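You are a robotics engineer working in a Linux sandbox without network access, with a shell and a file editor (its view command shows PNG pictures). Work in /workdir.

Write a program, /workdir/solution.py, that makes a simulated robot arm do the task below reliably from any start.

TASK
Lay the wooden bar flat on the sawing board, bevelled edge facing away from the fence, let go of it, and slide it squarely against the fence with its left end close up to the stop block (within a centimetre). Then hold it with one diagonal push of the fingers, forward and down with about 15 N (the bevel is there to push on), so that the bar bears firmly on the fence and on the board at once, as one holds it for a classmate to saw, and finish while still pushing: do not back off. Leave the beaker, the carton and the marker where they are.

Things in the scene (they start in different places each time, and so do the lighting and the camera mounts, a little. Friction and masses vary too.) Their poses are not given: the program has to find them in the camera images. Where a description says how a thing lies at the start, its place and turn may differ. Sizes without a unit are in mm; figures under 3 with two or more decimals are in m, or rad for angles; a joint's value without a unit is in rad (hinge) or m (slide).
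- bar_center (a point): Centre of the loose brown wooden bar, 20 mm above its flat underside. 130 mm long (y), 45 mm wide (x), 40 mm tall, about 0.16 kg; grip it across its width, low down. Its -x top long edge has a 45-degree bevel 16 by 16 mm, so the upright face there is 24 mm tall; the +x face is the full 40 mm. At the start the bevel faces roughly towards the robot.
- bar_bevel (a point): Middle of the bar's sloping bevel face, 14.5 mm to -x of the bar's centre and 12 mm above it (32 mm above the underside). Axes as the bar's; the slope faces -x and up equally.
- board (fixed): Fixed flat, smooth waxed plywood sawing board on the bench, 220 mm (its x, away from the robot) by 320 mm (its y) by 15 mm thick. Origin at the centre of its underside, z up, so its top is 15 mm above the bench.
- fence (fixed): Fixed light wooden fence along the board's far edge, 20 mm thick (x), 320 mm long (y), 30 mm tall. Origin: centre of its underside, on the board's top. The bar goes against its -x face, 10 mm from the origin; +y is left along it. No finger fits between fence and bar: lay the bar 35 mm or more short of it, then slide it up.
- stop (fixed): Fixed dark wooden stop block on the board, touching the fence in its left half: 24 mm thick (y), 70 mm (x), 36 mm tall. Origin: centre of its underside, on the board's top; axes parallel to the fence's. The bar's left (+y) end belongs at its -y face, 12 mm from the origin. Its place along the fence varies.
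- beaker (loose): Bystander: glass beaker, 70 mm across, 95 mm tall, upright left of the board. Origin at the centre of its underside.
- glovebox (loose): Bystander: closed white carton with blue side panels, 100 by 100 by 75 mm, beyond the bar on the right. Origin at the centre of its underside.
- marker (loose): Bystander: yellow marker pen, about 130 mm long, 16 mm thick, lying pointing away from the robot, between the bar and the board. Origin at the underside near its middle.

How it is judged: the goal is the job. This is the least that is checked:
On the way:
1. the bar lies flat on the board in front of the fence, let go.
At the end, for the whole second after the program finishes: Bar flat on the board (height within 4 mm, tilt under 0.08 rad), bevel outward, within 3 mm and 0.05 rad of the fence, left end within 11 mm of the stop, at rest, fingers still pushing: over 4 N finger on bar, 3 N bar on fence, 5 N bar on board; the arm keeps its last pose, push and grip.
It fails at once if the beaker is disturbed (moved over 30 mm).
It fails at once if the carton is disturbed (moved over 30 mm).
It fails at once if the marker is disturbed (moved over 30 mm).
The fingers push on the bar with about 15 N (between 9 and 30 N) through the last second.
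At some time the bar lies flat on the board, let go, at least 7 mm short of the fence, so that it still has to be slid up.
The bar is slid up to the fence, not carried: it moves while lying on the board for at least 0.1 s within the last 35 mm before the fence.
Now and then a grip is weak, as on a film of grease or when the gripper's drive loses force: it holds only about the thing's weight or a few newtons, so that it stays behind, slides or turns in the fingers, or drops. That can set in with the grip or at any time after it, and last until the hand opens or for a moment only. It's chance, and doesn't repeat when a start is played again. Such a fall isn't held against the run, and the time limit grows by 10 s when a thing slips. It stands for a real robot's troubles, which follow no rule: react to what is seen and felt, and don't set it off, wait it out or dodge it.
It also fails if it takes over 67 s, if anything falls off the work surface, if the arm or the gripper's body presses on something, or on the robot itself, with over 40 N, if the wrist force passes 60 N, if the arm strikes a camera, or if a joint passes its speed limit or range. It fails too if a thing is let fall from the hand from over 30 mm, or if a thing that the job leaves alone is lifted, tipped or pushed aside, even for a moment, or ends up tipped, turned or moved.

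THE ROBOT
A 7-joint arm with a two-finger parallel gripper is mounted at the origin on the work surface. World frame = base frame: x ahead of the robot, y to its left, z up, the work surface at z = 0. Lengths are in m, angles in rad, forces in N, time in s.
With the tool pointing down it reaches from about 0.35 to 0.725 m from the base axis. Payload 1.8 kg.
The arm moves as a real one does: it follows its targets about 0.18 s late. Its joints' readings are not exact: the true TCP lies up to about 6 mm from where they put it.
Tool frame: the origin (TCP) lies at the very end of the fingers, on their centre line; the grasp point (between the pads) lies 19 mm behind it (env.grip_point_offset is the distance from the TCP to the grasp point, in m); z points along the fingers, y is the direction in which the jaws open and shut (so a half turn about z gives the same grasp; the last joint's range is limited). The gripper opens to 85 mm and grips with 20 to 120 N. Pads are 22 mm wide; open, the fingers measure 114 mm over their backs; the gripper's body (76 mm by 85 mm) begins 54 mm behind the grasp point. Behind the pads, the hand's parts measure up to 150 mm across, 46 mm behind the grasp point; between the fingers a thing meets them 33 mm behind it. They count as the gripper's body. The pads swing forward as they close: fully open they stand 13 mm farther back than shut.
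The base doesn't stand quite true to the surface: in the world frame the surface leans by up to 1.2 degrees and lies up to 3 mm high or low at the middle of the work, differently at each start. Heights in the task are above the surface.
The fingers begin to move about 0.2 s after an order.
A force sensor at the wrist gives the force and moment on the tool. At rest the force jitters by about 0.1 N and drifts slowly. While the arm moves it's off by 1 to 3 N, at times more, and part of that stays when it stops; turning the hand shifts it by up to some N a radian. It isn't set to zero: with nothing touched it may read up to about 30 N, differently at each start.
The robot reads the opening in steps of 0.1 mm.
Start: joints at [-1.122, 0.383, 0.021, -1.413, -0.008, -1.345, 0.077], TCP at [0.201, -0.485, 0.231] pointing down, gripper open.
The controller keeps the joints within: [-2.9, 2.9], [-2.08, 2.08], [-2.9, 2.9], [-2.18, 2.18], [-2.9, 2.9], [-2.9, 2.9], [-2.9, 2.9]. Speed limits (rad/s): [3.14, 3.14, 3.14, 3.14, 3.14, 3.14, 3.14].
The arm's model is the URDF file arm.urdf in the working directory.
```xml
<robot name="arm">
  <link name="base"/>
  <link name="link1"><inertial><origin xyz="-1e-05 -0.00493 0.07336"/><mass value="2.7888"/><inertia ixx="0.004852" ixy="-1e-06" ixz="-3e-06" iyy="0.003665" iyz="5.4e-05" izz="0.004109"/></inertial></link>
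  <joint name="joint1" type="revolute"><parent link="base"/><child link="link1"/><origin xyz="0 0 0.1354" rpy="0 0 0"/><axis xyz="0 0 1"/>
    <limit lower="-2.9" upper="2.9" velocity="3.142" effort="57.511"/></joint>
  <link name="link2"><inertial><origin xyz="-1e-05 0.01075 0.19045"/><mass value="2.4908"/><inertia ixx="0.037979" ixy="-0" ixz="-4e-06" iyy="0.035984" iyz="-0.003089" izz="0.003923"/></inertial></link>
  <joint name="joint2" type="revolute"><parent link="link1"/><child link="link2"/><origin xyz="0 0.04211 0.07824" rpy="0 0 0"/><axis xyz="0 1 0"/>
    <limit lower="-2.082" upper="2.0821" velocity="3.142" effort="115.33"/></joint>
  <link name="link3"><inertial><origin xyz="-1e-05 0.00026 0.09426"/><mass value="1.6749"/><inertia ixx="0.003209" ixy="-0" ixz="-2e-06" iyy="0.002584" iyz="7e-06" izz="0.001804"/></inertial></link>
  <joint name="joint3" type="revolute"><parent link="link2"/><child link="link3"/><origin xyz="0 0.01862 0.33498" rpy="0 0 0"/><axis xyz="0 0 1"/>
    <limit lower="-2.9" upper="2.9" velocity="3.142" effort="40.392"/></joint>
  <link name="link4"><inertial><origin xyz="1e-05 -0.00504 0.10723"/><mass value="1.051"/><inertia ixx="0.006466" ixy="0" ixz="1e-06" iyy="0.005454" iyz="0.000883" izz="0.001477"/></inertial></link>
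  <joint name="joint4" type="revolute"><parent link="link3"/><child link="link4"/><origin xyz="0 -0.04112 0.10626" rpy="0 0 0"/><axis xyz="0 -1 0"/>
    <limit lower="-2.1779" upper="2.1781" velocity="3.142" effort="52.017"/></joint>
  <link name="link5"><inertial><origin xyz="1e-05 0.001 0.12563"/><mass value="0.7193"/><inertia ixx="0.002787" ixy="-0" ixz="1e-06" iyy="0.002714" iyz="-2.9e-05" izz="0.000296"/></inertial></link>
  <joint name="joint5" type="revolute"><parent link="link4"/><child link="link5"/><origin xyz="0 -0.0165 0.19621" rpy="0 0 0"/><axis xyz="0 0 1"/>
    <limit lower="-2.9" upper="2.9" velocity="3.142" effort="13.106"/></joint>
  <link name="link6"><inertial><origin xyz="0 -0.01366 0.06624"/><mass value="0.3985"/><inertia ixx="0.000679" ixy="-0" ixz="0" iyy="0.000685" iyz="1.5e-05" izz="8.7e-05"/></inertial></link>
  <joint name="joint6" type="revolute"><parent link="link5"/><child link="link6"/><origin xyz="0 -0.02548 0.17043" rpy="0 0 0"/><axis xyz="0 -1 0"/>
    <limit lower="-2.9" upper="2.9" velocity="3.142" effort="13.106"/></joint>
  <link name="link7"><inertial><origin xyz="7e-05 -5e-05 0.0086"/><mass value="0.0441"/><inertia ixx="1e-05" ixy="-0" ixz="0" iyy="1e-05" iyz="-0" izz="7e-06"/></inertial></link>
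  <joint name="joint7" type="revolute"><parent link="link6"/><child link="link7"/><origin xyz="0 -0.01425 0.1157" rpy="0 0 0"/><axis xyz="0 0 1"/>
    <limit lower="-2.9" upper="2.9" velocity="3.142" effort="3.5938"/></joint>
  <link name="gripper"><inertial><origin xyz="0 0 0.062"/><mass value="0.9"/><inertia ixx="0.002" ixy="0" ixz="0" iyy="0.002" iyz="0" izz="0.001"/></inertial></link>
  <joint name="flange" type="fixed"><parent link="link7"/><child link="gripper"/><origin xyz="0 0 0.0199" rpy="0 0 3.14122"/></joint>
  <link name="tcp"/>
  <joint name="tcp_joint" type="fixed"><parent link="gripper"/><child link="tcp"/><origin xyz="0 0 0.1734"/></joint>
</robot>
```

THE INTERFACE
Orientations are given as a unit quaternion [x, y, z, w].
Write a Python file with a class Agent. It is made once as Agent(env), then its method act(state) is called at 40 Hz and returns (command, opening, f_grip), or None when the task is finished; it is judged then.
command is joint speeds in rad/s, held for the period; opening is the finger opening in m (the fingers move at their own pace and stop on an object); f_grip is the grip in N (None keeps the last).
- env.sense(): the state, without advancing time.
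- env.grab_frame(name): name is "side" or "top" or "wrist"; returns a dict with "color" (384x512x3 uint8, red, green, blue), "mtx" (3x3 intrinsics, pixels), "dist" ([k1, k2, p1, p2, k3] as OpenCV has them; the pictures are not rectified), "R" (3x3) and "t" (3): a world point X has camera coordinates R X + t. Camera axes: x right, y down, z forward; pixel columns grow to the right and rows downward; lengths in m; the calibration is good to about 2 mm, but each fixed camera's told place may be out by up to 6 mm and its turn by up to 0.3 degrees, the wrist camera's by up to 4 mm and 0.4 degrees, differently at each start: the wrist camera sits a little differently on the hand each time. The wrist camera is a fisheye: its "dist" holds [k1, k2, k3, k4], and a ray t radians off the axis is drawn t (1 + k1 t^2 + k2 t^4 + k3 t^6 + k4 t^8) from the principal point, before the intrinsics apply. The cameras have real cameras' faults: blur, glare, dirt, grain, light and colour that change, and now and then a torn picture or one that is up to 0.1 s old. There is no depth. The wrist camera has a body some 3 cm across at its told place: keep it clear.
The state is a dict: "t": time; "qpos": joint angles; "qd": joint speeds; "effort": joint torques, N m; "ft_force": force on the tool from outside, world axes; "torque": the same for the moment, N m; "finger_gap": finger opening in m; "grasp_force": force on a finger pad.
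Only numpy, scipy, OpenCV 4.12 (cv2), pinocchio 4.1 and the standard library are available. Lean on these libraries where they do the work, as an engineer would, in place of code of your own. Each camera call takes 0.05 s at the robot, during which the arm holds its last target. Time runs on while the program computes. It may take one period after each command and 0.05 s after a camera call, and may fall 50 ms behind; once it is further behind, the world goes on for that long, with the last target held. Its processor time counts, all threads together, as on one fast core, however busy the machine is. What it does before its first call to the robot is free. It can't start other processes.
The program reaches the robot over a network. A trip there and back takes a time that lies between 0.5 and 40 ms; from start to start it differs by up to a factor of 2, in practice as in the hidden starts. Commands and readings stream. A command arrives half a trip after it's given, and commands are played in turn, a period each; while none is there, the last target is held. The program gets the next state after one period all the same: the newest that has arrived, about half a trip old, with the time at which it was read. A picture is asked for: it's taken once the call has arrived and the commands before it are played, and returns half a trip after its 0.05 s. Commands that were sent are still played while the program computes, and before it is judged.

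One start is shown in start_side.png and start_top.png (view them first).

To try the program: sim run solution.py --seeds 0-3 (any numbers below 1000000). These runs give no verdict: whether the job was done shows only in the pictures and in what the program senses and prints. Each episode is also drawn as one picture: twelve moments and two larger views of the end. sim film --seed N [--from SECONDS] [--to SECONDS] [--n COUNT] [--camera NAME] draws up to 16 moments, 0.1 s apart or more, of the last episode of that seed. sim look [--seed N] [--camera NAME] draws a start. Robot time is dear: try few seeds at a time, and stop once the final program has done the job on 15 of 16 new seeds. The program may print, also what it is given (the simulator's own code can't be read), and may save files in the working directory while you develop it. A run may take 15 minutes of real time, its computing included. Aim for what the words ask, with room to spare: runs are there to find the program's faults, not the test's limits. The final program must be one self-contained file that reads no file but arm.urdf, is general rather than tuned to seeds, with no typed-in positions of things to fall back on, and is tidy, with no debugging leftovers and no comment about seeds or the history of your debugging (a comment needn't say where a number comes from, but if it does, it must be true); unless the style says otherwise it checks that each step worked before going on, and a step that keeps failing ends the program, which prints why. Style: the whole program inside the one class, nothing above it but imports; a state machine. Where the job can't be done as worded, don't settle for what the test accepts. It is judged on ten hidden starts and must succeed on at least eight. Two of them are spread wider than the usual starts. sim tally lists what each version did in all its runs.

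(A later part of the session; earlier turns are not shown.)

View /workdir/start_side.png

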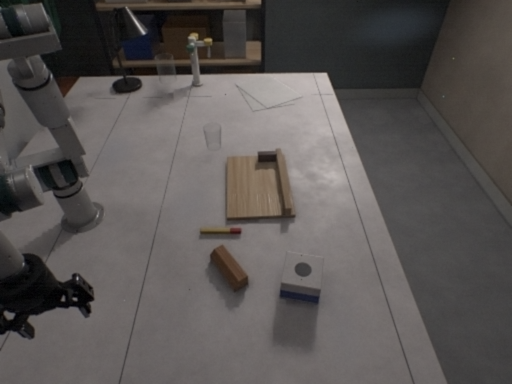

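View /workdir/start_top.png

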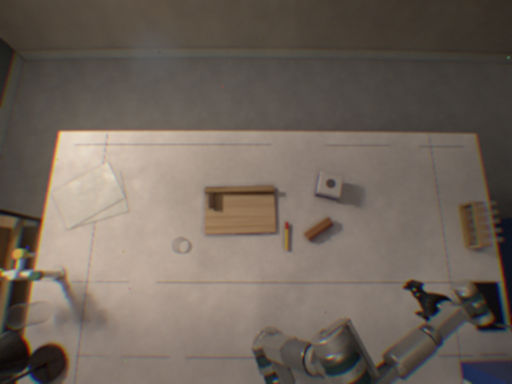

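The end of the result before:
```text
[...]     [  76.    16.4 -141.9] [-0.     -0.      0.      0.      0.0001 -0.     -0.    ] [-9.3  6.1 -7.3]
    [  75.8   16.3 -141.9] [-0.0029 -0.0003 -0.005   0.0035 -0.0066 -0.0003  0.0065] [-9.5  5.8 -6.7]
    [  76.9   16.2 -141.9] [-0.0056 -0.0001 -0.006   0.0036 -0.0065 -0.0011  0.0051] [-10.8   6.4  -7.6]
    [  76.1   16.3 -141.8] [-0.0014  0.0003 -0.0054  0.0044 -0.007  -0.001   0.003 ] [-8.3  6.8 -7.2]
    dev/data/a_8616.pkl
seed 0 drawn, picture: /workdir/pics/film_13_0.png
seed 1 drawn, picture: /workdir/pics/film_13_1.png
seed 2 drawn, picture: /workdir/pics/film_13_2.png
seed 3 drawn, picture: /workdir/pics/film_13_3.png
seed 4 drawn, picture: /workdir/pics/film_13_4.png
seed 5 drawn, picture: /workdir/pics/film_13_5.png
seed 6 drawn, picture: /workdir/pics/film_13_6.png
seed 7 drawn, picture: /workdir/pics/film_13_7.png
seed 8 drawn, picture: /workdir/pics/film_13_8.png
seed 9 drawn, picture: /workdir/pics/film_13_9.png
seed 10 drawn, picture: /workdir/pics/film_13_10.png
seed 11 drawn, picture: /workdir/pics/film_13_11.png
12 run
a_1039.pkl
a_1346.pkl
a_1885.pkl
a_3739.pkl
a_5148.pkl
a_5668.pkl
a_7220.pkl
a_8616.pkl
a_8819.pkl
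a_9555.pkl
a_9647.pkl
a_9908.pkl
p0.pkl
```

```bash
cd /workdir; cat > dev/mont.py <<'E'
import pickle,cv2,numpy as np
ids='3739 9555 5148 1039 5668 9908 1346 9647 1885 8819 7220 8616'.split()
D=[pickle.load(open(f'dev/data/a_{i}.pkl','rb'))[0] for i in ids]
def M(I,n=3): return np.vstack([np.hstack(I[i:i+n]) for i in range(0,len(I),n)])[:,:,::-1]
if __name__=='__main__':
  for k in (1,2,3): cv2.imwrite(f'm{k}.png',M([d[k]['wrist']['color'] for d in D]))
  cv2.imwrite('m0.png',M([cv2.resize(d[0]['top']['color'][130:290,170:383],None,fx=2.4,fy=2.4,interpolation=cv2.INTER_CUBIC) for d in D]))
E
python dev/mont.py
```

View /workdir/m1.png

View /workdir/m2.png

View /workdir/m0.png

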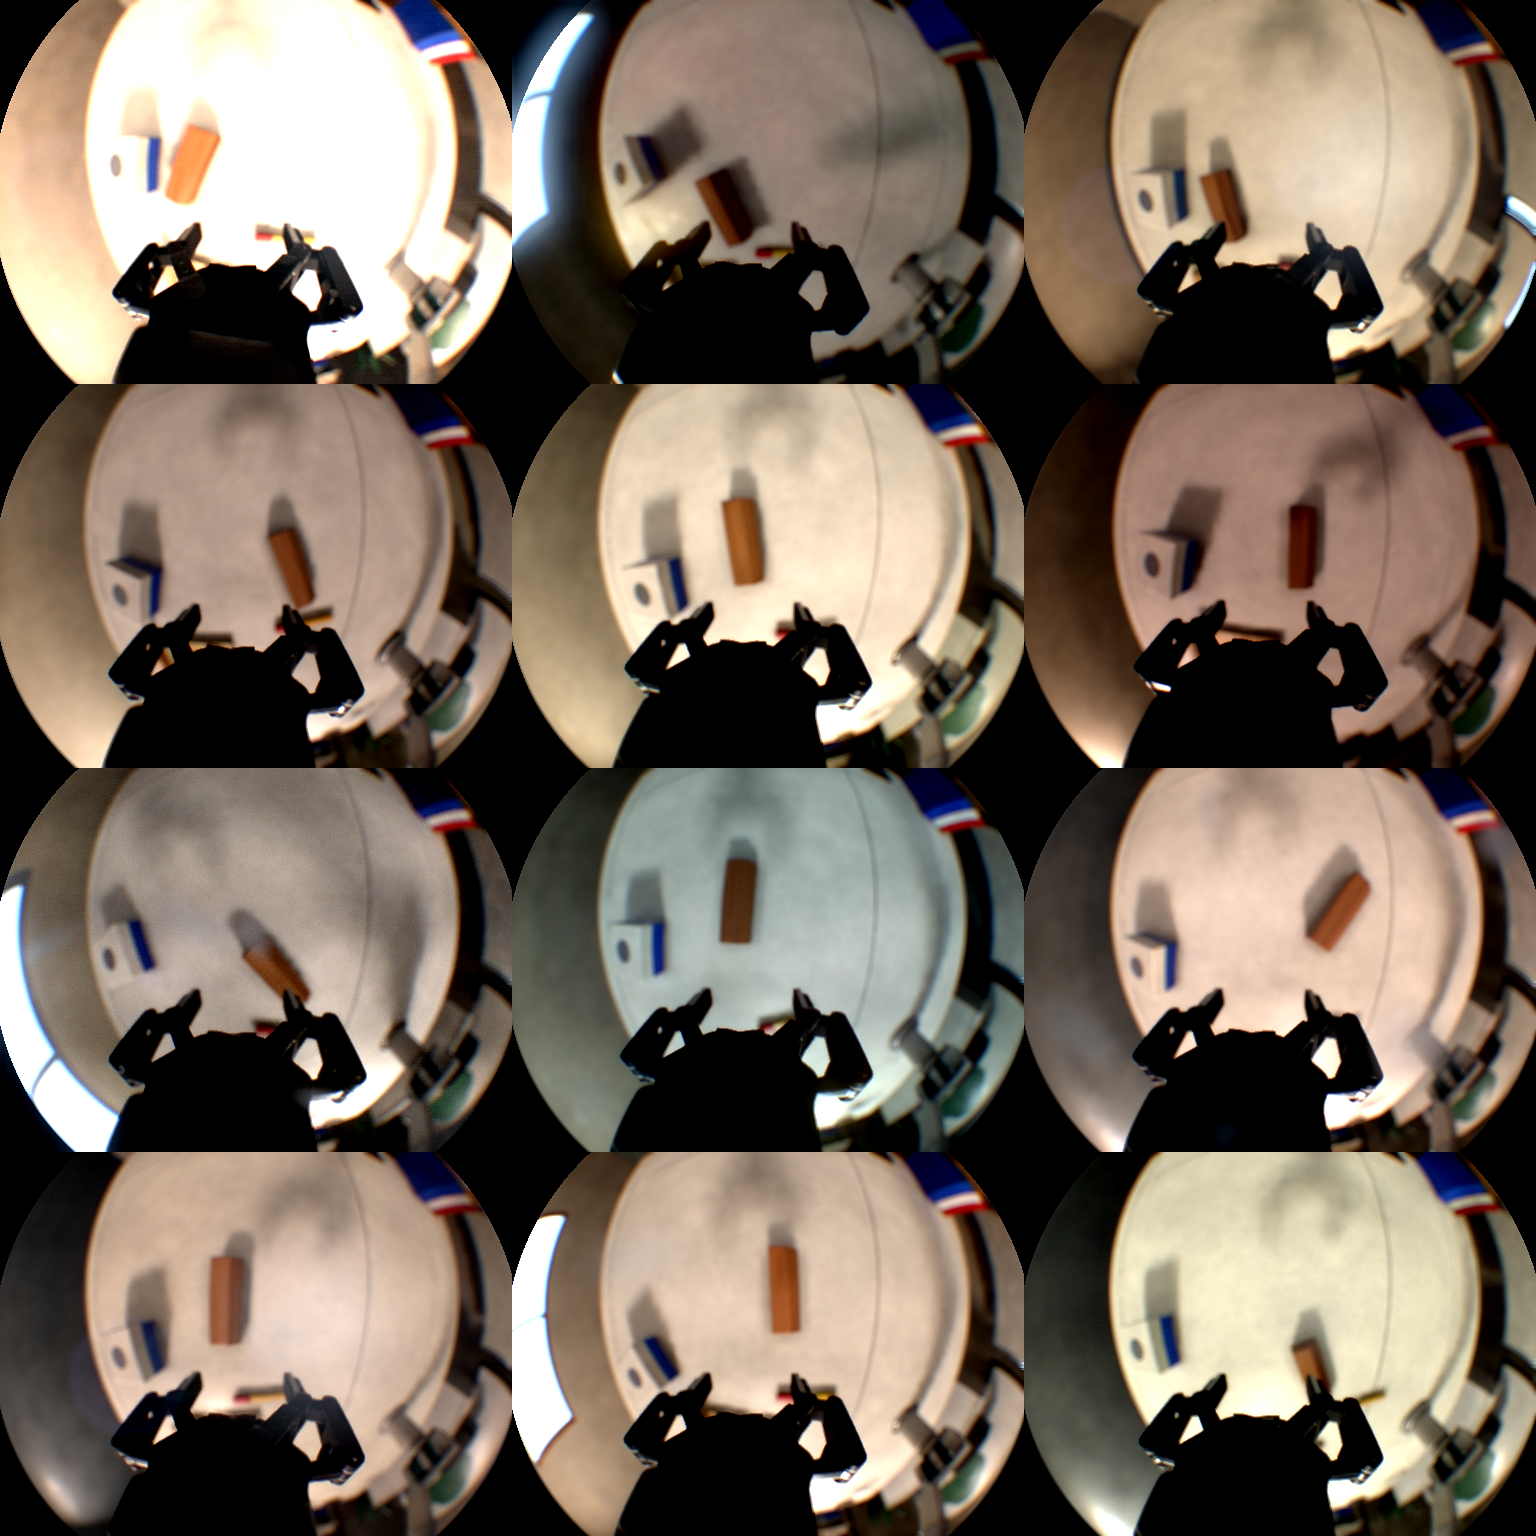

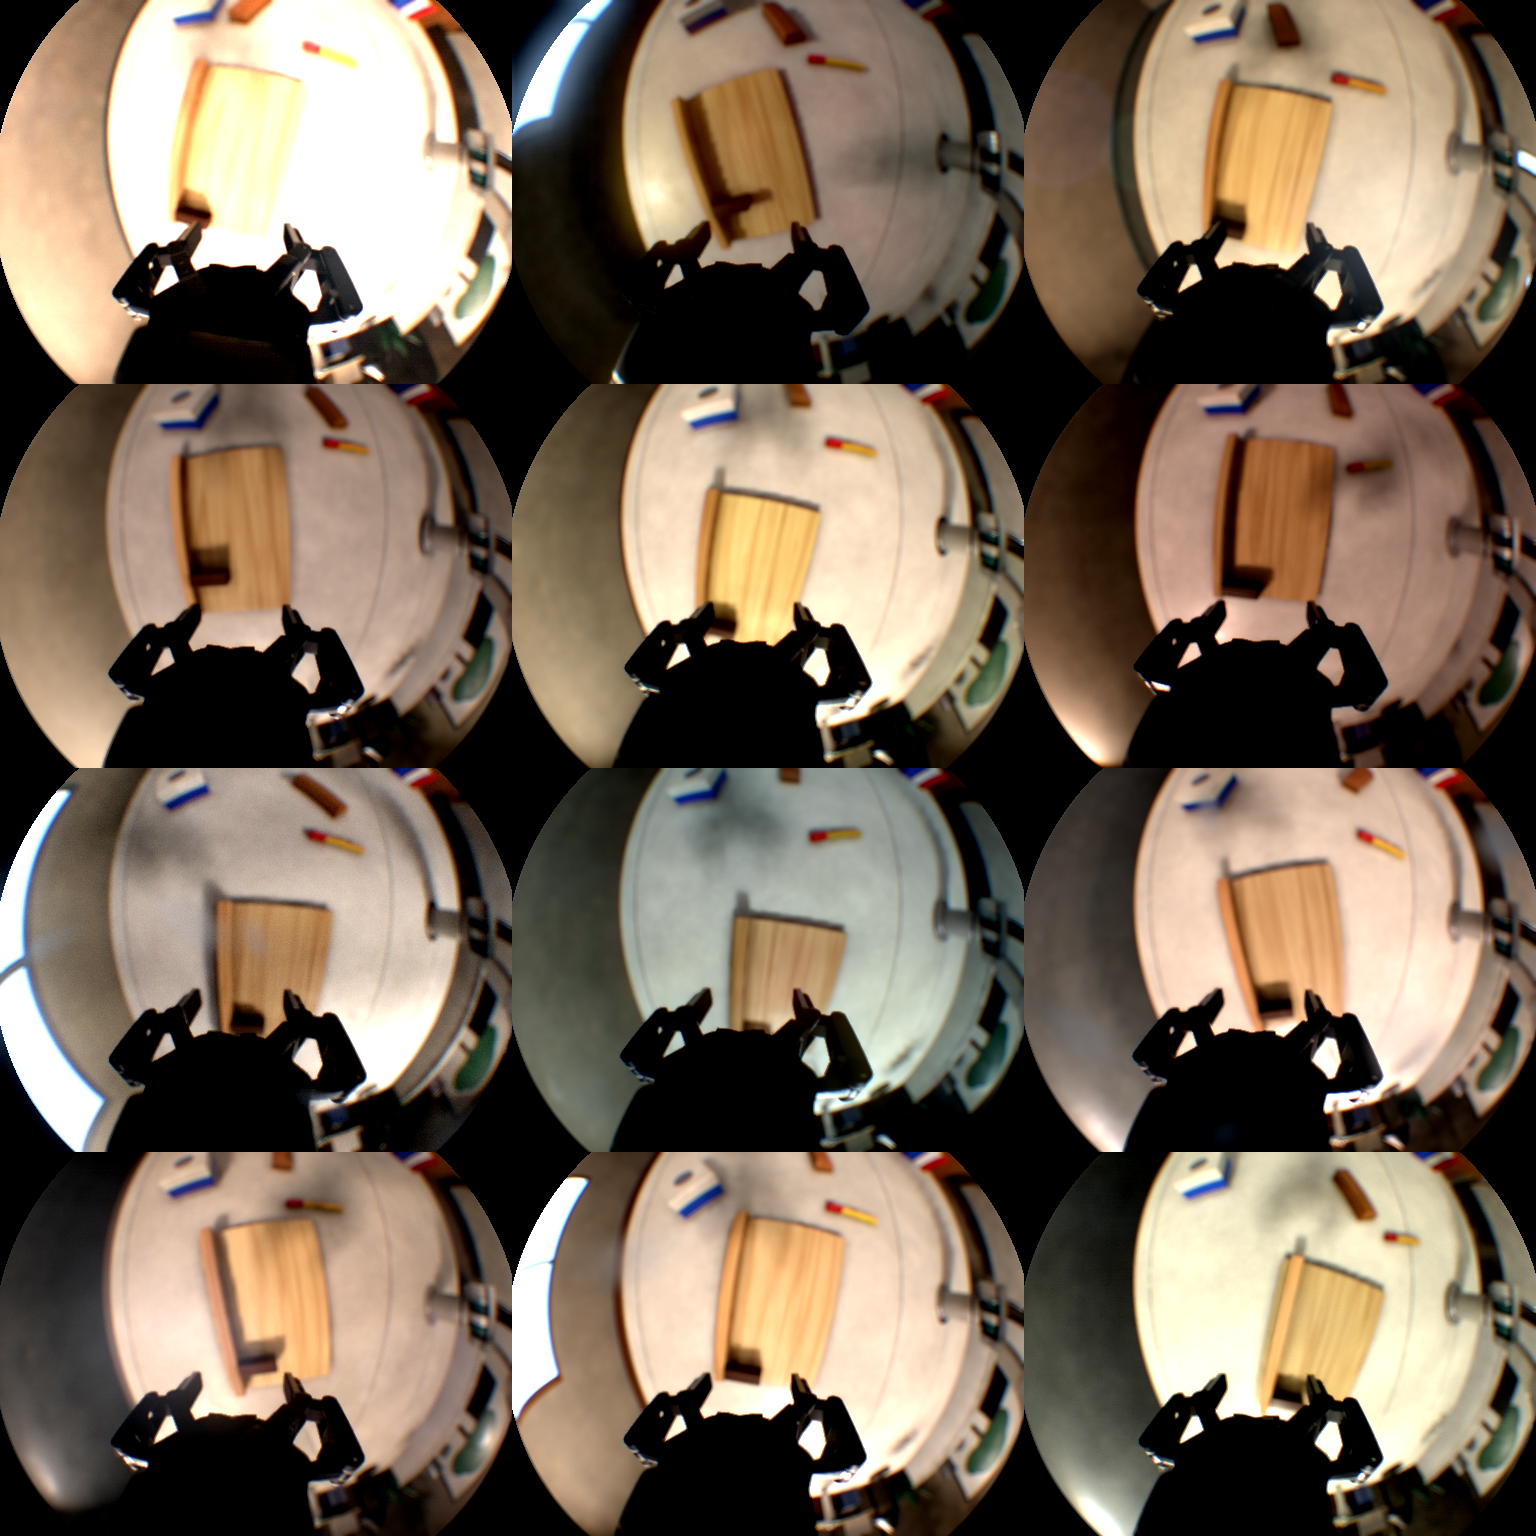

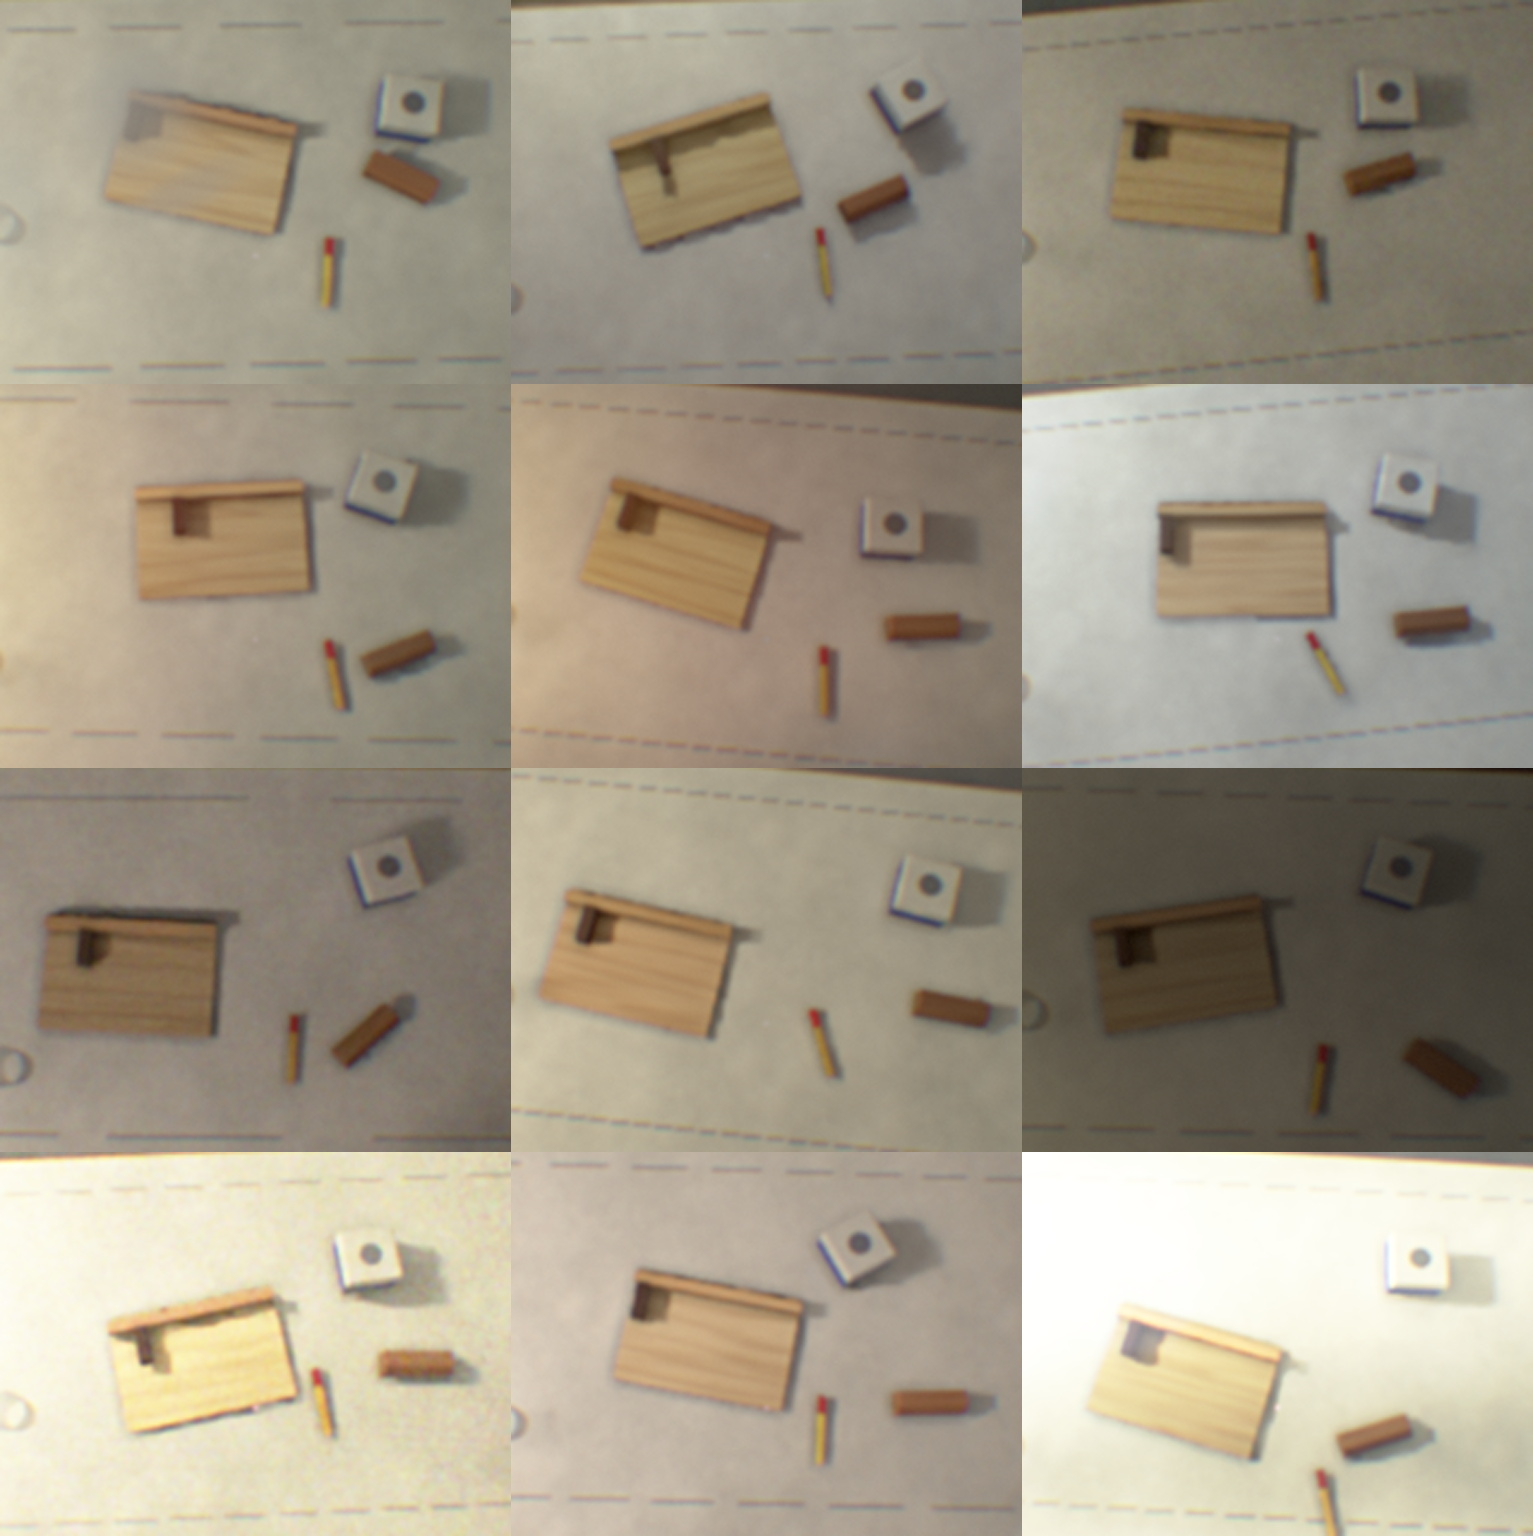

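```bash
cd /workdir; cat > dev/t1.py <<'E'
import pickle,numpy as np
np.set_printoptions(precision=1,suppress=True,linewidth=200)
for i in ['3739','9555']:
    D,L=pickle.load(open(f'dev/data/a_{i}.pkl','rb'))
    for st,q in L[:8]+L[8::6]:
        print('%.3f'%st['t'],(st['qpos']-q)*1000,st['qd']*100,st['ft_force'], st['effort'])
E
python dev/t1.py
```

View /workdir/pics/film_13_0.png

```text
0.000 [0. 0. 0. 0. 0. 0. 0.] [-0.6  0.  -0.1  0.1  2.   0.9  0.1] [  6.3  12.1 -20.3] [ -0.4 -22.   -0.9   7.4  -0.4   0.    0. ]
0.283 [ 0.2  0.   0.1  0.   1.1  0.  -0. ] [ 0.2 -0.1  0.2  0.3 -0.4  0.1 -0. ] [  6.6  11.8 -20.3] [ -0.4 -22.1  -1.    7.4  -0.4   0.    0. ]
0.308 [-0.   0.1  0.1  0.2  0.8 -0.1 -0.3] [-0.5 -0.   0.1  0.  -1.5 -0.2  0.2] [  6.4  11.9 -20.2] [ -0.4 -22.1  -0.9   7.3  -0.4   0.1  -0. ]
0.333 [-0.5  0.2  0.1  0.6  0.5 -0.4 -1. ] [-0.2  0.1 -0.2  0.3 -0.8 -0.1  0.1] [  6.2  11.9 -20.3] [ -0.4 -22.2  -0.9   7.4  -0.4   0.1   0. ]
0.358 [-1.4  0.4  0.   1.4  0.3 -1.  -2.4] [ 0.  -0.1  0.  -0.1 -0.9  0.  -0.3] [  6.1  11.9 -20.2] [ -0.3 -22.2  -0.9   7.3  -0.4   0.   -0. ]
0.383 [-2.7  0.8  0.   2.6  0.2 -1.9 -4.5] [ 0.3 -0.2  0.1 -0.3  0.1  0.1 -0.1] [  6.1  11.7 -20.2] [  0.  -22.3  -0.9   7.2  -0.4   0.1   0. ]
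0.408 [-4.6  1.2  0.1  4.4  0.4 -3.2 -7.6] [ 0.   0.2  0.1 -0.3  1.7  0.3 -0. ] [  6.   11.7 -20.1] [  0.4 -22.1  -1.2   7.1  -0.6   0.2   0. ]
0.433 [ -7.2   1.9   0.1   6.8   0.8  -5.  -11.7] [-0.1 -0.4  0.2  0.1  1.5 -0.3  3.6] [  6.4  11.7 -20.3] [  1.  -22.3  -1.5   7.   -0.9   0.5   0.1]
0.458 [-10.5   2.5   0.1   9.8   1.   -7.  -16.1] [ 0.4 -0.7 -0.5  0.2 -0.8  2.5  4. ] [  6.4  12.1 -20.4] [  1.3 -22.2  -1.8   6.5  -1.    0.5   0.1]
0.608 [-44.6   7.8  -2.   35.8  -2.8 -22.4 -59.2] [  8.4  -2.4  -5.8 -12.2  -0.   10.3  23. ] [  6.   12.1 -20.2] [  2.1 -21.9  -1.6   5.1  -0.9   0.5   0.1]
0.758 [ -83.4   10.1  -13.2   59.1   -8.4  -44.9 -117.6] [ 34.   -5.7  -1.4 -26.2  -7.6  23.   55.1] [  3.  10. -19.] [  2.9 -21.6  -0.7   5.1  -0.6   0.5   0.1]
0.908 [-120.8    2.6   -9.7   67.9   -6.1  -61.1 -173.3] [ 56.6  -4.1   5.2 -35.    2.2  32.9  88.6] [  5.7  10.3 -21.8] [  2.3 -21.1  -0.8   5.   -0.6   0.4   0.1]
1.058 [-144.3  -16.4   -4.3   55.4    0.3  -65.3 -210.1] [ 75.2  -0.3  -0.1 -33.4  -8.3  36.2 119.3] [  7.1  13.6 -20.8] [  1.3 -13.6  -0.8   5.3  -1.    0.4   0.1]
1.208 [-148.8  -41.1   -4.4   28.6   -1.2  -59.9 -218.3] [ 80.9  15.1   0.5 -20.1   5.2  36.7 126.1] [  9.   13.9 -21.1] [  1.4 -11.3  -0.8   4.9  -0.8   0.5   0.1]
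1.358 [-126.2  -53.9   -4.3    1.     0.5  -44.2 -192.8] [ 81.7  25.3  -0.1  -3.7  -1.1  28.8 118.8] [  7.6  15.4 -22.4] [  1.3 -12.2  -0.8   4.9  -0.9   0.5   0.1]
1.508 [ -92.1  -51.9   -4.3  -19.1   -0.9  -23.8 -143.8] [58.7 28.2  0.2  2.8 -2.6 17.5 97.9] [  9.   12.  -21.6] [  1.1 -13.1  -0.9  10.3  -0.8   0.4   0.1]
1.658 [-53.6 -36.9  -4.  -21.    0.6 -12.3 -83.5] [37.8 21.4 -0.4 11.1 -6.9 10.5 62.3] [  9.   11.8 -19.8] [  0.4 -14.4  -1.    9.9  -1.    0.4   0.1]
1.808 [-21.2 -18.8  -3.9 -11.7   0.4  -2.9 -30.7] [18.1 11.3  0.   6.6 -3.1  4.2 30.4] [  8.2  12.6 -21.5] [  0.1 -14.9  -1.    9.8  -1.    0.4   0.1]
1.958 [-6.1 -7.2 -4.1 -2.8 -4.   0.9 -6.1] [ 4.5  4.9  0.   4.2 -2.3  1.6  7.7] [  8.9  11.3 -20.7] [  0.7 -14.7  -1.4   9.7  -0.9   0.4   0.1]
2.108 [-3.4 -2.7 -4.2  1.2 -5.7  1.8 -0.5] [ 0.6  1.5 -0.1  1.3 -0.1 -0.8  1.3] [  8.   11.7 -20.7] [  1.  -14.6  -1.7   9.7  -0.8   0.5   0.1]
2.258 [-3.1 -1.  -4.2  2.7 -6.   2.3  0.2] [0.  0.8 0.2 0.7 0.2 0.2 0.2] [  8.   11.7 -20.6] [  1.1 -14.6  -2.    9.8  -0.9   0.5   0.1]
2.458 [-3.1 -0.2 -4.2  3.5 -6.   2.5 -0. ] [ 0.2  0.4  0.1  0.2 -0.3 -0.1  0. ] [  7.9  11.7 -20.8] [  1.1 -14.5  -2.3   9.8  -0.9   0.5   0.1]
2.608 [-13.6   3.2  -5.    7.7  -6.9   1.9 -11. ] [ 1.7 -0.2 -0.6  0.2 -0.5  0.2  2.7] [  7.9  11.3 -20.8] [  1.4 -15.9  -1.9   9.2  -0.9   0.5   0.1]
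2.758 [-49.   14.   -6.   20.5  -7.6   0.8 -40.7] [ 14.2  -0.3  -3.5  -2.1 -14.6   2.1  15.7] [  8.7  11.8 -21.3] [  3.7 -25.8  -0.9   4.3  -0.7   0.4   0.1]
2.908 [-88.6  19.9  -6.5  24.2  -8.4   2.2 -82.4] [39.2 -9.1  0.7 -9.6 15.2  2.9 38.6] [  8.9  10.  -20.9] [  2.3 -25.   -0.6   4.4  -0.    0.4   0.1]
3.058 [-126.8   15.9   -6.7   13.1   -9.8    9.9 -120.9] [61.1 -8.5  0.6 -6.5  4.3  0.2 60.8] [  8.2  10.6 -18.4] [  2.7 -24.3  -0.6   4.5   0.    0.    0.1]
3.208 [-149.9    1.    -6.5  -15.4   -8.6   24.9 -144.8] [78.2 -3.   0.   0.  -0.4 -5.4 77.6] [  7.4   9.2 -19.9] [  1.8 -23.3  -0.6   7.8  -0.   -0.4   0.1]
3.358 [-149.1  -22.3   -6.4  -54.    -6.5   37.2 -145.6] [ 86.7   3.9  -0.2  25.3 -10.3 -15.1  82.8] [  8.    9.1 -21. ] [  1.3 -12.8  -0.6   9.7  -0.2  -0.4   0.1]
3.508 [-122.5  -38.9   -5.8  -76.5   -2.5   46.2 -126.2] [ 75.6  17.    0.1  40.5  26.  -17.3  68.3] [  9.7  12.9 -21.9] [ -0.4 -13.9  -0.7   9.6  -0.3  -0.5   0.1]
3.658 [-87.9 -40.9  -5.9 -76.9  -3.5  45.8 -90.2] [ 59.2  22.1   0.6  45.2   8.1 -21.5  57.7] [  6.8  11.  -21.6] [  0.5 -15.2  -0.7   9.9  -0.6  -0.5   0.1]
3.808 [-49.4 -30.1  -5.8 -54.4  -2.4  37.9 -52.4] [ 37.5  18.4   0.2  36.9  -0.9 -18.5  37. ] [  9.3  11.6 -20.7] [  0.3 -16.2  -0.8   9.8  -0.7  -0.5   0.1]
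3.958 [-17.9 -14.2  -5.6 -23.   -1.1  20.3 -21. ] [ 16.5  10.8  -0.   20.7  -4.4 -12.1  17.7] [  7.7  13.1 -20.7] [ -0.2 -16.7  -0.7  10.1  -1.1  -0.4   0.1]
4.108 [-5.1 -4.2 -5.9 -3.7 -5.1  8.5 -5.4] [ 3.5  3.7 -0.1  6.6 -0.1 -4.4  5. ] [  8.4  11.7 -20.2] [  0.7 -16.8  -0.5  10.2  -0.9  -0.4   0.1]
4.258 [-3.4 -1.2 -6.   1.7 -6.5  4.7 -1.4] [ 0.1  0.9  0.2  1.8  0.  -1.4  1.1] [  8.4  11.3 -20.3] [  1.1 -16.7  -0.1  10.3  -0.9  -0.4   0.1]
4.408 [-3.3 -0.4 -5.7  3.1 -6.5  2.7 -0.6] [-0.1  0.2  0.5  0.2  0.7 -1.4  0.3] [  8.   11.7 -20.6] [  1.2 -16.7  -0.2  10.4  -0.8  -0.4   0.1]
4.667 [-2.9 -0.1 -5.1  3.7 -6.3 -1.5  0.1] [ 0.2 -0.1  0.3 -0.   0.3 -1.2 -0.3] [  8.   11.1 -20.7] [  1.1 -16.7  -0.2  10.3  -0.6   0.5   0.1]
4.817 [-1.8  1.  -5.   6.4 -6.4 -1.2 24.1] [ 0.1  0.1 -0.   0.2 -0.2  1.2 -6.6] [  8.   11.4 -20.7] [  1.  -17.1  -0.2   9.9  -0.6   0.5  -0.1]
4.967 [ 1.1  4.8 -5.  16.4 -6.5 -4.4 88.4] [  0.2  -0.1   0.    0.3  -0.1   2.5 -34.9] [  8.1  11.5 -20.2] [ -0.6 -20.7  -0.1   6.2  -0.5   0.4  -0.2]
5.117 [  5.8  11.7  -4.9  29.   -5.9  -9.2 175.6] [ -1.7  -0.2   0.1  -8.8   0.4   5.  -81.2] [  6.5  12.  -21. ] [ -1.8 -27.9  -0.1   5.   -0.5   0.4  -0.1]
5.267 [  9.   16.3  -5.   37.2  -6.7 -14.4 257.2] [  -4.2   -5.1    0.1  -13.4    0.5    8.5 -129.6] [  8.   10.4 -20.4] [ -1.6 -27.5  -0.1   4.9  -0.4   0.4  -0.1]
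5.417 [ 11.   18.   -5.   42.2  -6.8 -17.7 311.2] [  -5.6   -6.4    0.3  -17.2   -0.1   10.8 -166.2] [  5.5  13.2 -22.1] [ -1.6 -27.2  -0.1   4.9  -0.4   0.4  -0.1]
5.567 [ 11.6  18.   -5.   42.8  -7.  -18.5 322.8] [  -6.3   -6.9    0.   -18.3    0.1   11.1 -185.8] [  4.1  11.1 -19.2] [ -1.6 -26.8  -0.1   4.9  -0.3   0.4  -0.1]
5.717 [ 10.7  16.5  -5.1  39.1  -7.3 -17.  283.5] [  -5.8   -6.3    0.1  -17.4    0.3   11.  -182.4] [  4.4   9.7 -19.1] [ -1.5 -26.5  -0.1   4.8  -0.3   0.4  -0.1]
5.867 [  8.4  13.8  -5.1  32.   -7.4 -12.6 214.4] [  -5.    -5.    -0.1  -14.    -0.     8.8 -143.8] [  3.4   9.7 -20.4] [ -1.4 -26.2  -0.1   4.8  -0.3   0.5  -0.1]
6.017 [  5.3  10.6  -5.1  23.3  -7.5  -7.1 126.3] [ -3.3  -3.1  -0.   -9.1   0.    6.  -97. ] [  2.3  11.1 -20. ] [ -1.4 -26.   -0.    4.8  -0.2   0.5  -0.1]
6.167 [ 2.5  7.8 -5.1 15.6 -7.6 -2.  44.7] [ -1.7  -1.5   0.3  -4.7  -0.1   2.9 -47.7] [  1.6  10.1 -20. ] [ -1.4 -25.9  -0.1   4.8  -0.2   0.5  -0.1]
6.317 [ 0.8  5.8 -5.  10.5 -7.2  0.9  5.3] [ -0.9  -2.    0.1  -3.5  -0.1   1.2 -10.9] [  1.5  10.1 -20.2] [ -1.6 -26.    0.    4.8  -0.1   0.5  -0.1]
6.467 [-0.8  2.8 -5.1  6.8 -6.8  2.  -2.1] [-1.  -1.6  0.1 -1.6  0.5  0.4 -1.3] [  1.7  10.2 -20.4] [ -1.5 -25.7   0.    4.7  -0.1   0.5  -0.1]
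6.617 [-1.8  1.1 -5.1  5.1 -6.5  2.4 -2.5] [-0.4 -0.7 -0.1 -0.8  0.1  0.2  0.4] [  1.9  10.5 -20.4] [ -1.5 -25.7   0.1   4.7  -0.1   0.5  -0.1]
0.000 [0. 0. 0. 0. 0. 0. 0.] [-0.4 -0.1  0.2  0.4  1.6  0.4  0.1] [  1.8 -11.5  -5.2] [  0.4 -22.1  -0.4   7.4  -0.3   0.    0. ]
0.283 [ 0.1  0.   0.2  0.   1.9 -0.  -0. ] [-0.2  0.  -0.3  0.1 -0.8  0.  -0. ] [  2.3 -11.1  -5.3] [  0.4 -22.3  -0.5   7.4  -0.3   0.    0. ]
0.308 [-0.1  0.1  0.1  0.2  1.5 -0.1 -0.3] [-0.  -0.2 -0.2  0.1 -2.3  0.  -0.2] [  2.2 -10.9  -5.1] [  0.4 -22.3  -0.4   7.3  -0.4   0.   -0. ]
0.333 [-0.6  0.2  0.1  0.6  0.8 -0.5 -1. ] [-0.1 -0.1 -0.5  0.1 -2.8  0.1 -0.4] [  1.8 -11.4  -5. ] [  0.4 -22.3  -0.5   7.3  -0.4   0.   -0. ]
0.358 [-1.5  0.4  0.   1.4  0.3 -1.  -2.4] [-0.1 -0.1  0.2 -0.1 -1.2  0.   0. ] [  2.  -11.3  -5.2] [  0.5 -22.4  -0.5   7.3  -0.4  -0.    0. ]
0.383 [-2.8  0.8  0.   2.6  0.4 -2.  -4.5] [ 0.   0.1  0.2  0.   1.8 -0.1 -0. ] [  1.8 -11.3  -5.4] [  0.8 -22.5  -0.5   7.2  -0.4   0.    0. ]
0.408 [-4.7  1.3  0.1  4.4  1.  -3.3 -7.6] [ 0.4  0.1  0.1 -0.   2.7 -0.1  0.1] [  2.1 -11.2  -5. ] [  1.5 -22.8  -0.7   7.1  -0.7   0.2   0. ]
0.433 [ -7.2   1.9   0.1   6.8   1.5  -5.1 -11.7] [ 1.1 -0.1 -0.2 -0.2  0.6 -0.3  3.9] [  2.2 -11.1  -5.5] [  1.7 -22.4  -1.    6.9  -0.9   0.4   0.1]
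0.458 [-10.2   2.6   0.1   9.8   0.8  -7.3 -16.1] [ 2.2 -0.8  0.1  0.  -6.5  1.9  4.2] [  1.8 -10.7  -5.5] [  1.8 -22.4  -1.3   6.5  -0.8   0.5   0.1]
0.608 [-37.8   8.   -2.3  36.1  -7.  -22.7 -59. ] [ 15.2  -3.5  -1.7 -12.8  -0.6   9.9  23.9] [  1.6 -11.1  -5.5] [  2.7 -22.   -0.9   5.1  -0.7   0.4   0.1]
0.758 [ -75.5   10.5   -3.7   59.8   -7.1  -44.4 -117.7] [ 35.   -6.2  -0.5 -27.1  -0.3  21.8  54.9] [  1.7 -10.9  -7. ] [  2.7 -21.7  -0.9   5.   -0.7   0.4   0.1]
0.908 [-113.2    2.9   -5.5   68.5   -6.1  -61.3 -174.2] [ 56.8  -4.5  -1.2 -35.7  -0.6  31.2  89.4] [  1.  -10.4  -6.3] [  2.6 -21.1  -0.9   5.   -0.7   0.4   0.1]
1.058 [-138.4  -16.2   -5.5   55.6   -4.   -67.  -210. ] [ 74.3  -0.2   2.2 -33.4  -0.1  37.6 117. ] [ -1.  -12.8  -4.3] [  2.5 -13.9  -0.9   5.3  -0.7   0.5   0.1]
1.208 [-141.4  -41.3   -3.2   28.4   -0.6  -60.1 -218.2] [ 81.3  15.3  -0.  -20.1  -7.2  36.7 126.1] [  1.9 -10.9  -7.4] [  1.4 -11.3  -0.9   5.1  -0.9   0.5   0.2]
1.358 [-122.5  -54.3   -3.1    0.4    0.6  -44.1 -192.9] [ 78.1  25.6  -0.   -3.4  -4.4  28.9 118.8] [  3.1 -11.3  -4.3] [  1.3 -12.2  -1.    5.   -0.9   0.5   0.1]
1.508 [ -83.8  -52.3   -2.6  -19.9    2.7  -24.1 -144.8] [59.2 27.8  0.2  3.4 21.7 18.4 88.7] [  1.9 -10.5  -5.2] [ -0.2 -13.2  -1.   10.1  -1.    0.4   0.1]
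1.658 [-45.9 -37.4  -2.9 -21.4  -1.8 -12.1 -83.5] [38.7 21.5  0.8 11.3  7.6 10.5 63.4] [ 0.8 -9.5 -6.4] [  0.8 -14.2  -1.1   9.8  -0.9   0.4   0.1]
1.808 [-13.1 -19.   -2.9 -12.   -2.9  -3.5 -30.7] [17.9 11.4 -0.2  7.  -1.9  3.9 30.2] [  0.9 -10.5  -4.5] [  0.8 -14.7  -1.2   9.8  -0.9   0.4   0.1]
1.958 [ 1.6 -7.4 -3.  -3.  -7.2  0.6 -6.1] [ 3.   4.8 -0.2  4.5 -6.3  1.8  7.9] [  1.5 -11.6  -5.3] [  1.1 -14.6  -1.8   9.8  -0.8   0.5   0.1]
2.108 [ 3.1 -2.8 -3.4  1.2 -8.8  1.8 -0.5] [-0.   1.9 -0.7  1.6 -1.7  0.2  1.4] [  1.  -11.4  -5.5] [  1.2 -14.4  -2.1   9.9  -0.9   0.5   0.1]
2.258 [ 1.6 -1.  -4.3  2.7 -9.7  2.2  0.2] [-1.7  0.5 -0.5  0.7 -1.1  0.3 -0. ] [  1.7 -11.2  -5.3] [  0.9 -14.4  -1.9   9.8  -0.9   0.5   0.1]
2.458 [ -1.9  -0.2  -5.3   3.4 -12.6   2.5  -0. ] [ 0.8 -0.  -0.1  0.4  1.5  0.6 -0.1] [  0.9 -12.1  -5.3] [  1.9 -14.4  -1.6  10.   -0.7   0.5   0.1]
2.608 [-10.2   3.1  -5.3   7.5 -11.4   1.8 -11. ] [ 3.4  0.1 -0.3  0.1 -3.7  0.6  2.7] [  1.  -11.7  -5. ] [  1.8 -15.6  -1.6   9.4  -0.8   0.5   0.1]
2.758 [-39.5  13.9  -5.4  20.3 -12.4   0.6 -40.8] [16.  -0.7  0.2 -0.9 -2.5  2.6 16.1] [  0.4 -12.5  -3.9] [  2.5 -25.4  -1.4   4.5  -0.3   0.5   0.1]
2.908 [-80.1  19.8  -5.6  24.1 -12.7   1.7 -81.8] [37.9 -9.   0.3 -9.8  1.7  0.7 37.7] [  0.5 -13.   -5.9] [  2.8 -24.6  -1.2   4.8   0.    0.6   0.1]
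3.058 [-119.    15.9   -5.6   13.2  -12.9    9.7 -120.9] [61.1 -8.5  0.3 -6.6  1.4  0.1 61. ] [  0.  -13.9  -6.8] [  2.7 -24.2  -1.2   4.7   0.    0.    0.1]
3.208 [-142.3    1.    -5.4  -15.2  -12.3   24.2 -144.9] [78.7 -2.9  0.2  0.2  0.7 -7.9 78.1] [  3.3 -13.   -8.4] [  2.  -23.1  -1.2   7.9   0.   -0.5   0.1]
3.358 [-142.1  -22.4   -5.3  -53.8   -9.7   37.  -145.6] [ 84.8   4.   -0.2  25.3  -6.3 -15.1  82.8] [ -1.9 -12.2  -5.4] [  1.3 -12.3  -1.2   9.8  -0.1  -0.3   0.1]
3.508 [-118.2  -38.8   -5.2  -76.6   -9.3   45.6 -124.5] [ 80.4  17.5   0.2  40.    0.2 -21.7  75.6] [ -1.2 -12.1  -4.2] [  1.3 -14.   -1.3  10.   -0.2  -0.4   0.1]
3.658 [-79.6 -40.8  -4.9 -77.   -7.3  43.9 -90.5] [ 57.3  21.6  -1.4  45.   -7.9 -22.7  55.7] [  0.9 -11.5  -6.9] [  0.1 -15.1  -1.4  10.2  -0.5  -0.4   0.1]
3.808 [-41.5 -30.1  -4.6 -54.4  -3.7  32.4 -52.5] [ 37.9  18.4  -0.1  36.8  -2.9 -18.3  37.3] [  1.7 -11.1  -5.3] [ -0.4 -16.   -1.4  10.2  -0.7  -0.4   0.1]
3.958 [-10.6 -14.2  -4.6 -22.8  -4.3  16.2 -21. ] [ 16.6  10.5   0.3  20.7  -0.  -10.8  17.8] [  0.2 -10.6  -7.3] [ -0.2 -16.4  -1.4  10.2  -1.2  -0.4   0.1]
4.108 [  1.3  -4.2  -5.   -3.6 -10.1   6.3  -5.4] [ 2.4  3.4  0.1  6.8  0.4 -3.8  5.2] [  1.7 -11.4  -5.6] [  1.  -16.4  -1.5  10.3  -0.9  -0.4   0.1]
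4.258 [  2.5  -1.2  -5.1   1.7 -10.7   3.4  -1.4] [-0.4  0.9 -0.   1.8 -2.  -0.7  1. ] [  1.3 -12.2  -5.4] [  0.9 -16.4  -1.4  10.5  -0.9  -0.4   0.1]
4.408 [  2.5  -0.4  -5.    3.1 -10.1   2.8  -0.6] [ 0.   0.3 -0.3  0.7 -1.1 -0.4  0.3] [  0.7 -11.5  -5.2] [  0.7 -16.4  -1.3  10.4  -0.8  -0.4   0.1]
4.667 [  2.5  -0.1  -5.1   3.6 -10.9   2.6   0.1] [ 0.1 -0.   0.2  0.2 -0.1 -0.3 -0.1] [  1.  -12.   -5.5] [  0.9 -16.4  -1.1  10.5  -0.8  -0.3   0.1]
4.817 [  3.3   1.   -5.1   6.4 -10.7   0.9  24.2] [-0.3 -0.2 -0.   0.3 -0.8  0.1 -6.8] [  1.1 -11.6  -5.5] [  0.8 -16.8  -1.   10.   -0.8  -0.3  -0.1]
4.967 [  6.3   4.7  -5.1  16.4 -10.4  -5.1  88.5] [ -0.3  -0.   -0.1   0.3  -0.3   1.8 -34.5] [  0.9 -12.7  -5.2] [ -0.7 -20.5  -0.9   6.2  -0.7   0.5  -0.1]
5.117 [ 10.8  11.7  -5.   28.9 -10.1 -10.6 175.6] [ -2.   -0.3   0.1  -8.6  -0.    5.3 -80.7] [  1.4 -11.7  -5.2] [ -1.7 -27.6  -0.9   5.1  -0.7   0.5  -0.1]
5.267 [ 13.8  16.2  -5.1  37.2 -10.8 -15.9 257.2] [  -4.    -5.2    0.1  -13.5    0.4    8.5 -129.3] [  2.5 -11.3  -6.6] [ -1.5 -27.1  -0.9   5.   -0.6   0.5  -0.1]
5.417 [ 15.8  18.   -5.1  42.2 -11.  -19.2 311.2] [  -5.5   -6.5   -0.   -17.1   -0.3   10.6 -166.8] [  2.3 -11.5  -6.8] [ -1.5 -26.8  -0.9   5.   -0.6   0.5  -0.1]
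5.567 [ 16.4  17.9  -5.1  42.7 -11.2 -19.8 322.8] [  -6.3   -7.     0.1  -18.3   -0.    11.4 -186.4] [ 6.  -9.6 -4.1] [ -1.4 -26.5  -0.9   4.9  -0.5   0.5  -0.1]
5.717 [ 15.5  16.4  -5.1  39.  -11.4 -17.6 283.5] [  -5.9   -6.3    0.1  -17.    -0.1   10.8 -182.5] [ 2.  -9.7 -7. ] [ -1.4 -26.2  -0.9   5.   -0.5   0.5  -0.1]
5.867 [ 13.2  13.7  -5.1  32.  -11.6 -13.2 214.5] [  -5.    -5.     0.2  -13.7   -0.     9.  -143.7] [ 3.6 -9.2 -5.2] [ -1.3 -25.9  -0.8   4.9  -0.5   0.5  -0.1]
6.017 [ 10.1  10.5  -5.2  23.3 -11.7  -7.7 126.4] [ -3.4  -3.2   0.2  -9.3   0.3   5.7 -96.8] [ 3.1 -7.7 -5.3] [ -1.3 -25.7  -0.9   4.9  -0.5   0.5  -0.1]
6.167 [  7.3   7.8  -5.2  15.5 -11.7  -2.7  44.7] [ -1.6  -1.4   0.   -4.2  -0.1   3.  -47.7] [ 3.4 -8.5 -5.3] [ -1.3 -25.5  -0.8   4.9  -0.4   0.5  -0.1]
6.317 [  5.6   5.7  -5.1  10.5 -11.4   0.4   5.3] [ -1.   -2.2  -0.   -3.3   0.1   1.3 -11.2] [ 2.7 -7.9 -5.8] [ -1.4 -25.7  -0.7   4.9  -0.2   0.5  -0.1]
6.467 [  4.3   2.8  -5.1   6.8 -11.4   1.7  -2.1] [-0.7 -1.7  0.3 -1.7  1.2  0.6 -1.1] [ 3.1 -8.  -5.5] [ -1.4 -25.4  -0.6   4.8  -0.1   0.5  -0.1]
6.617 [  3.4   1.   -5.1   5.  -10.9   2.2  -2.5] [-0.3 -0.8 -0.1 -0.7  0.3  0.2 -0. ] [ 3.3 -8.  -5.4] [ -1.4 -25.3  -0.5   4.8  -0.1   0.5  -0.1]
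```

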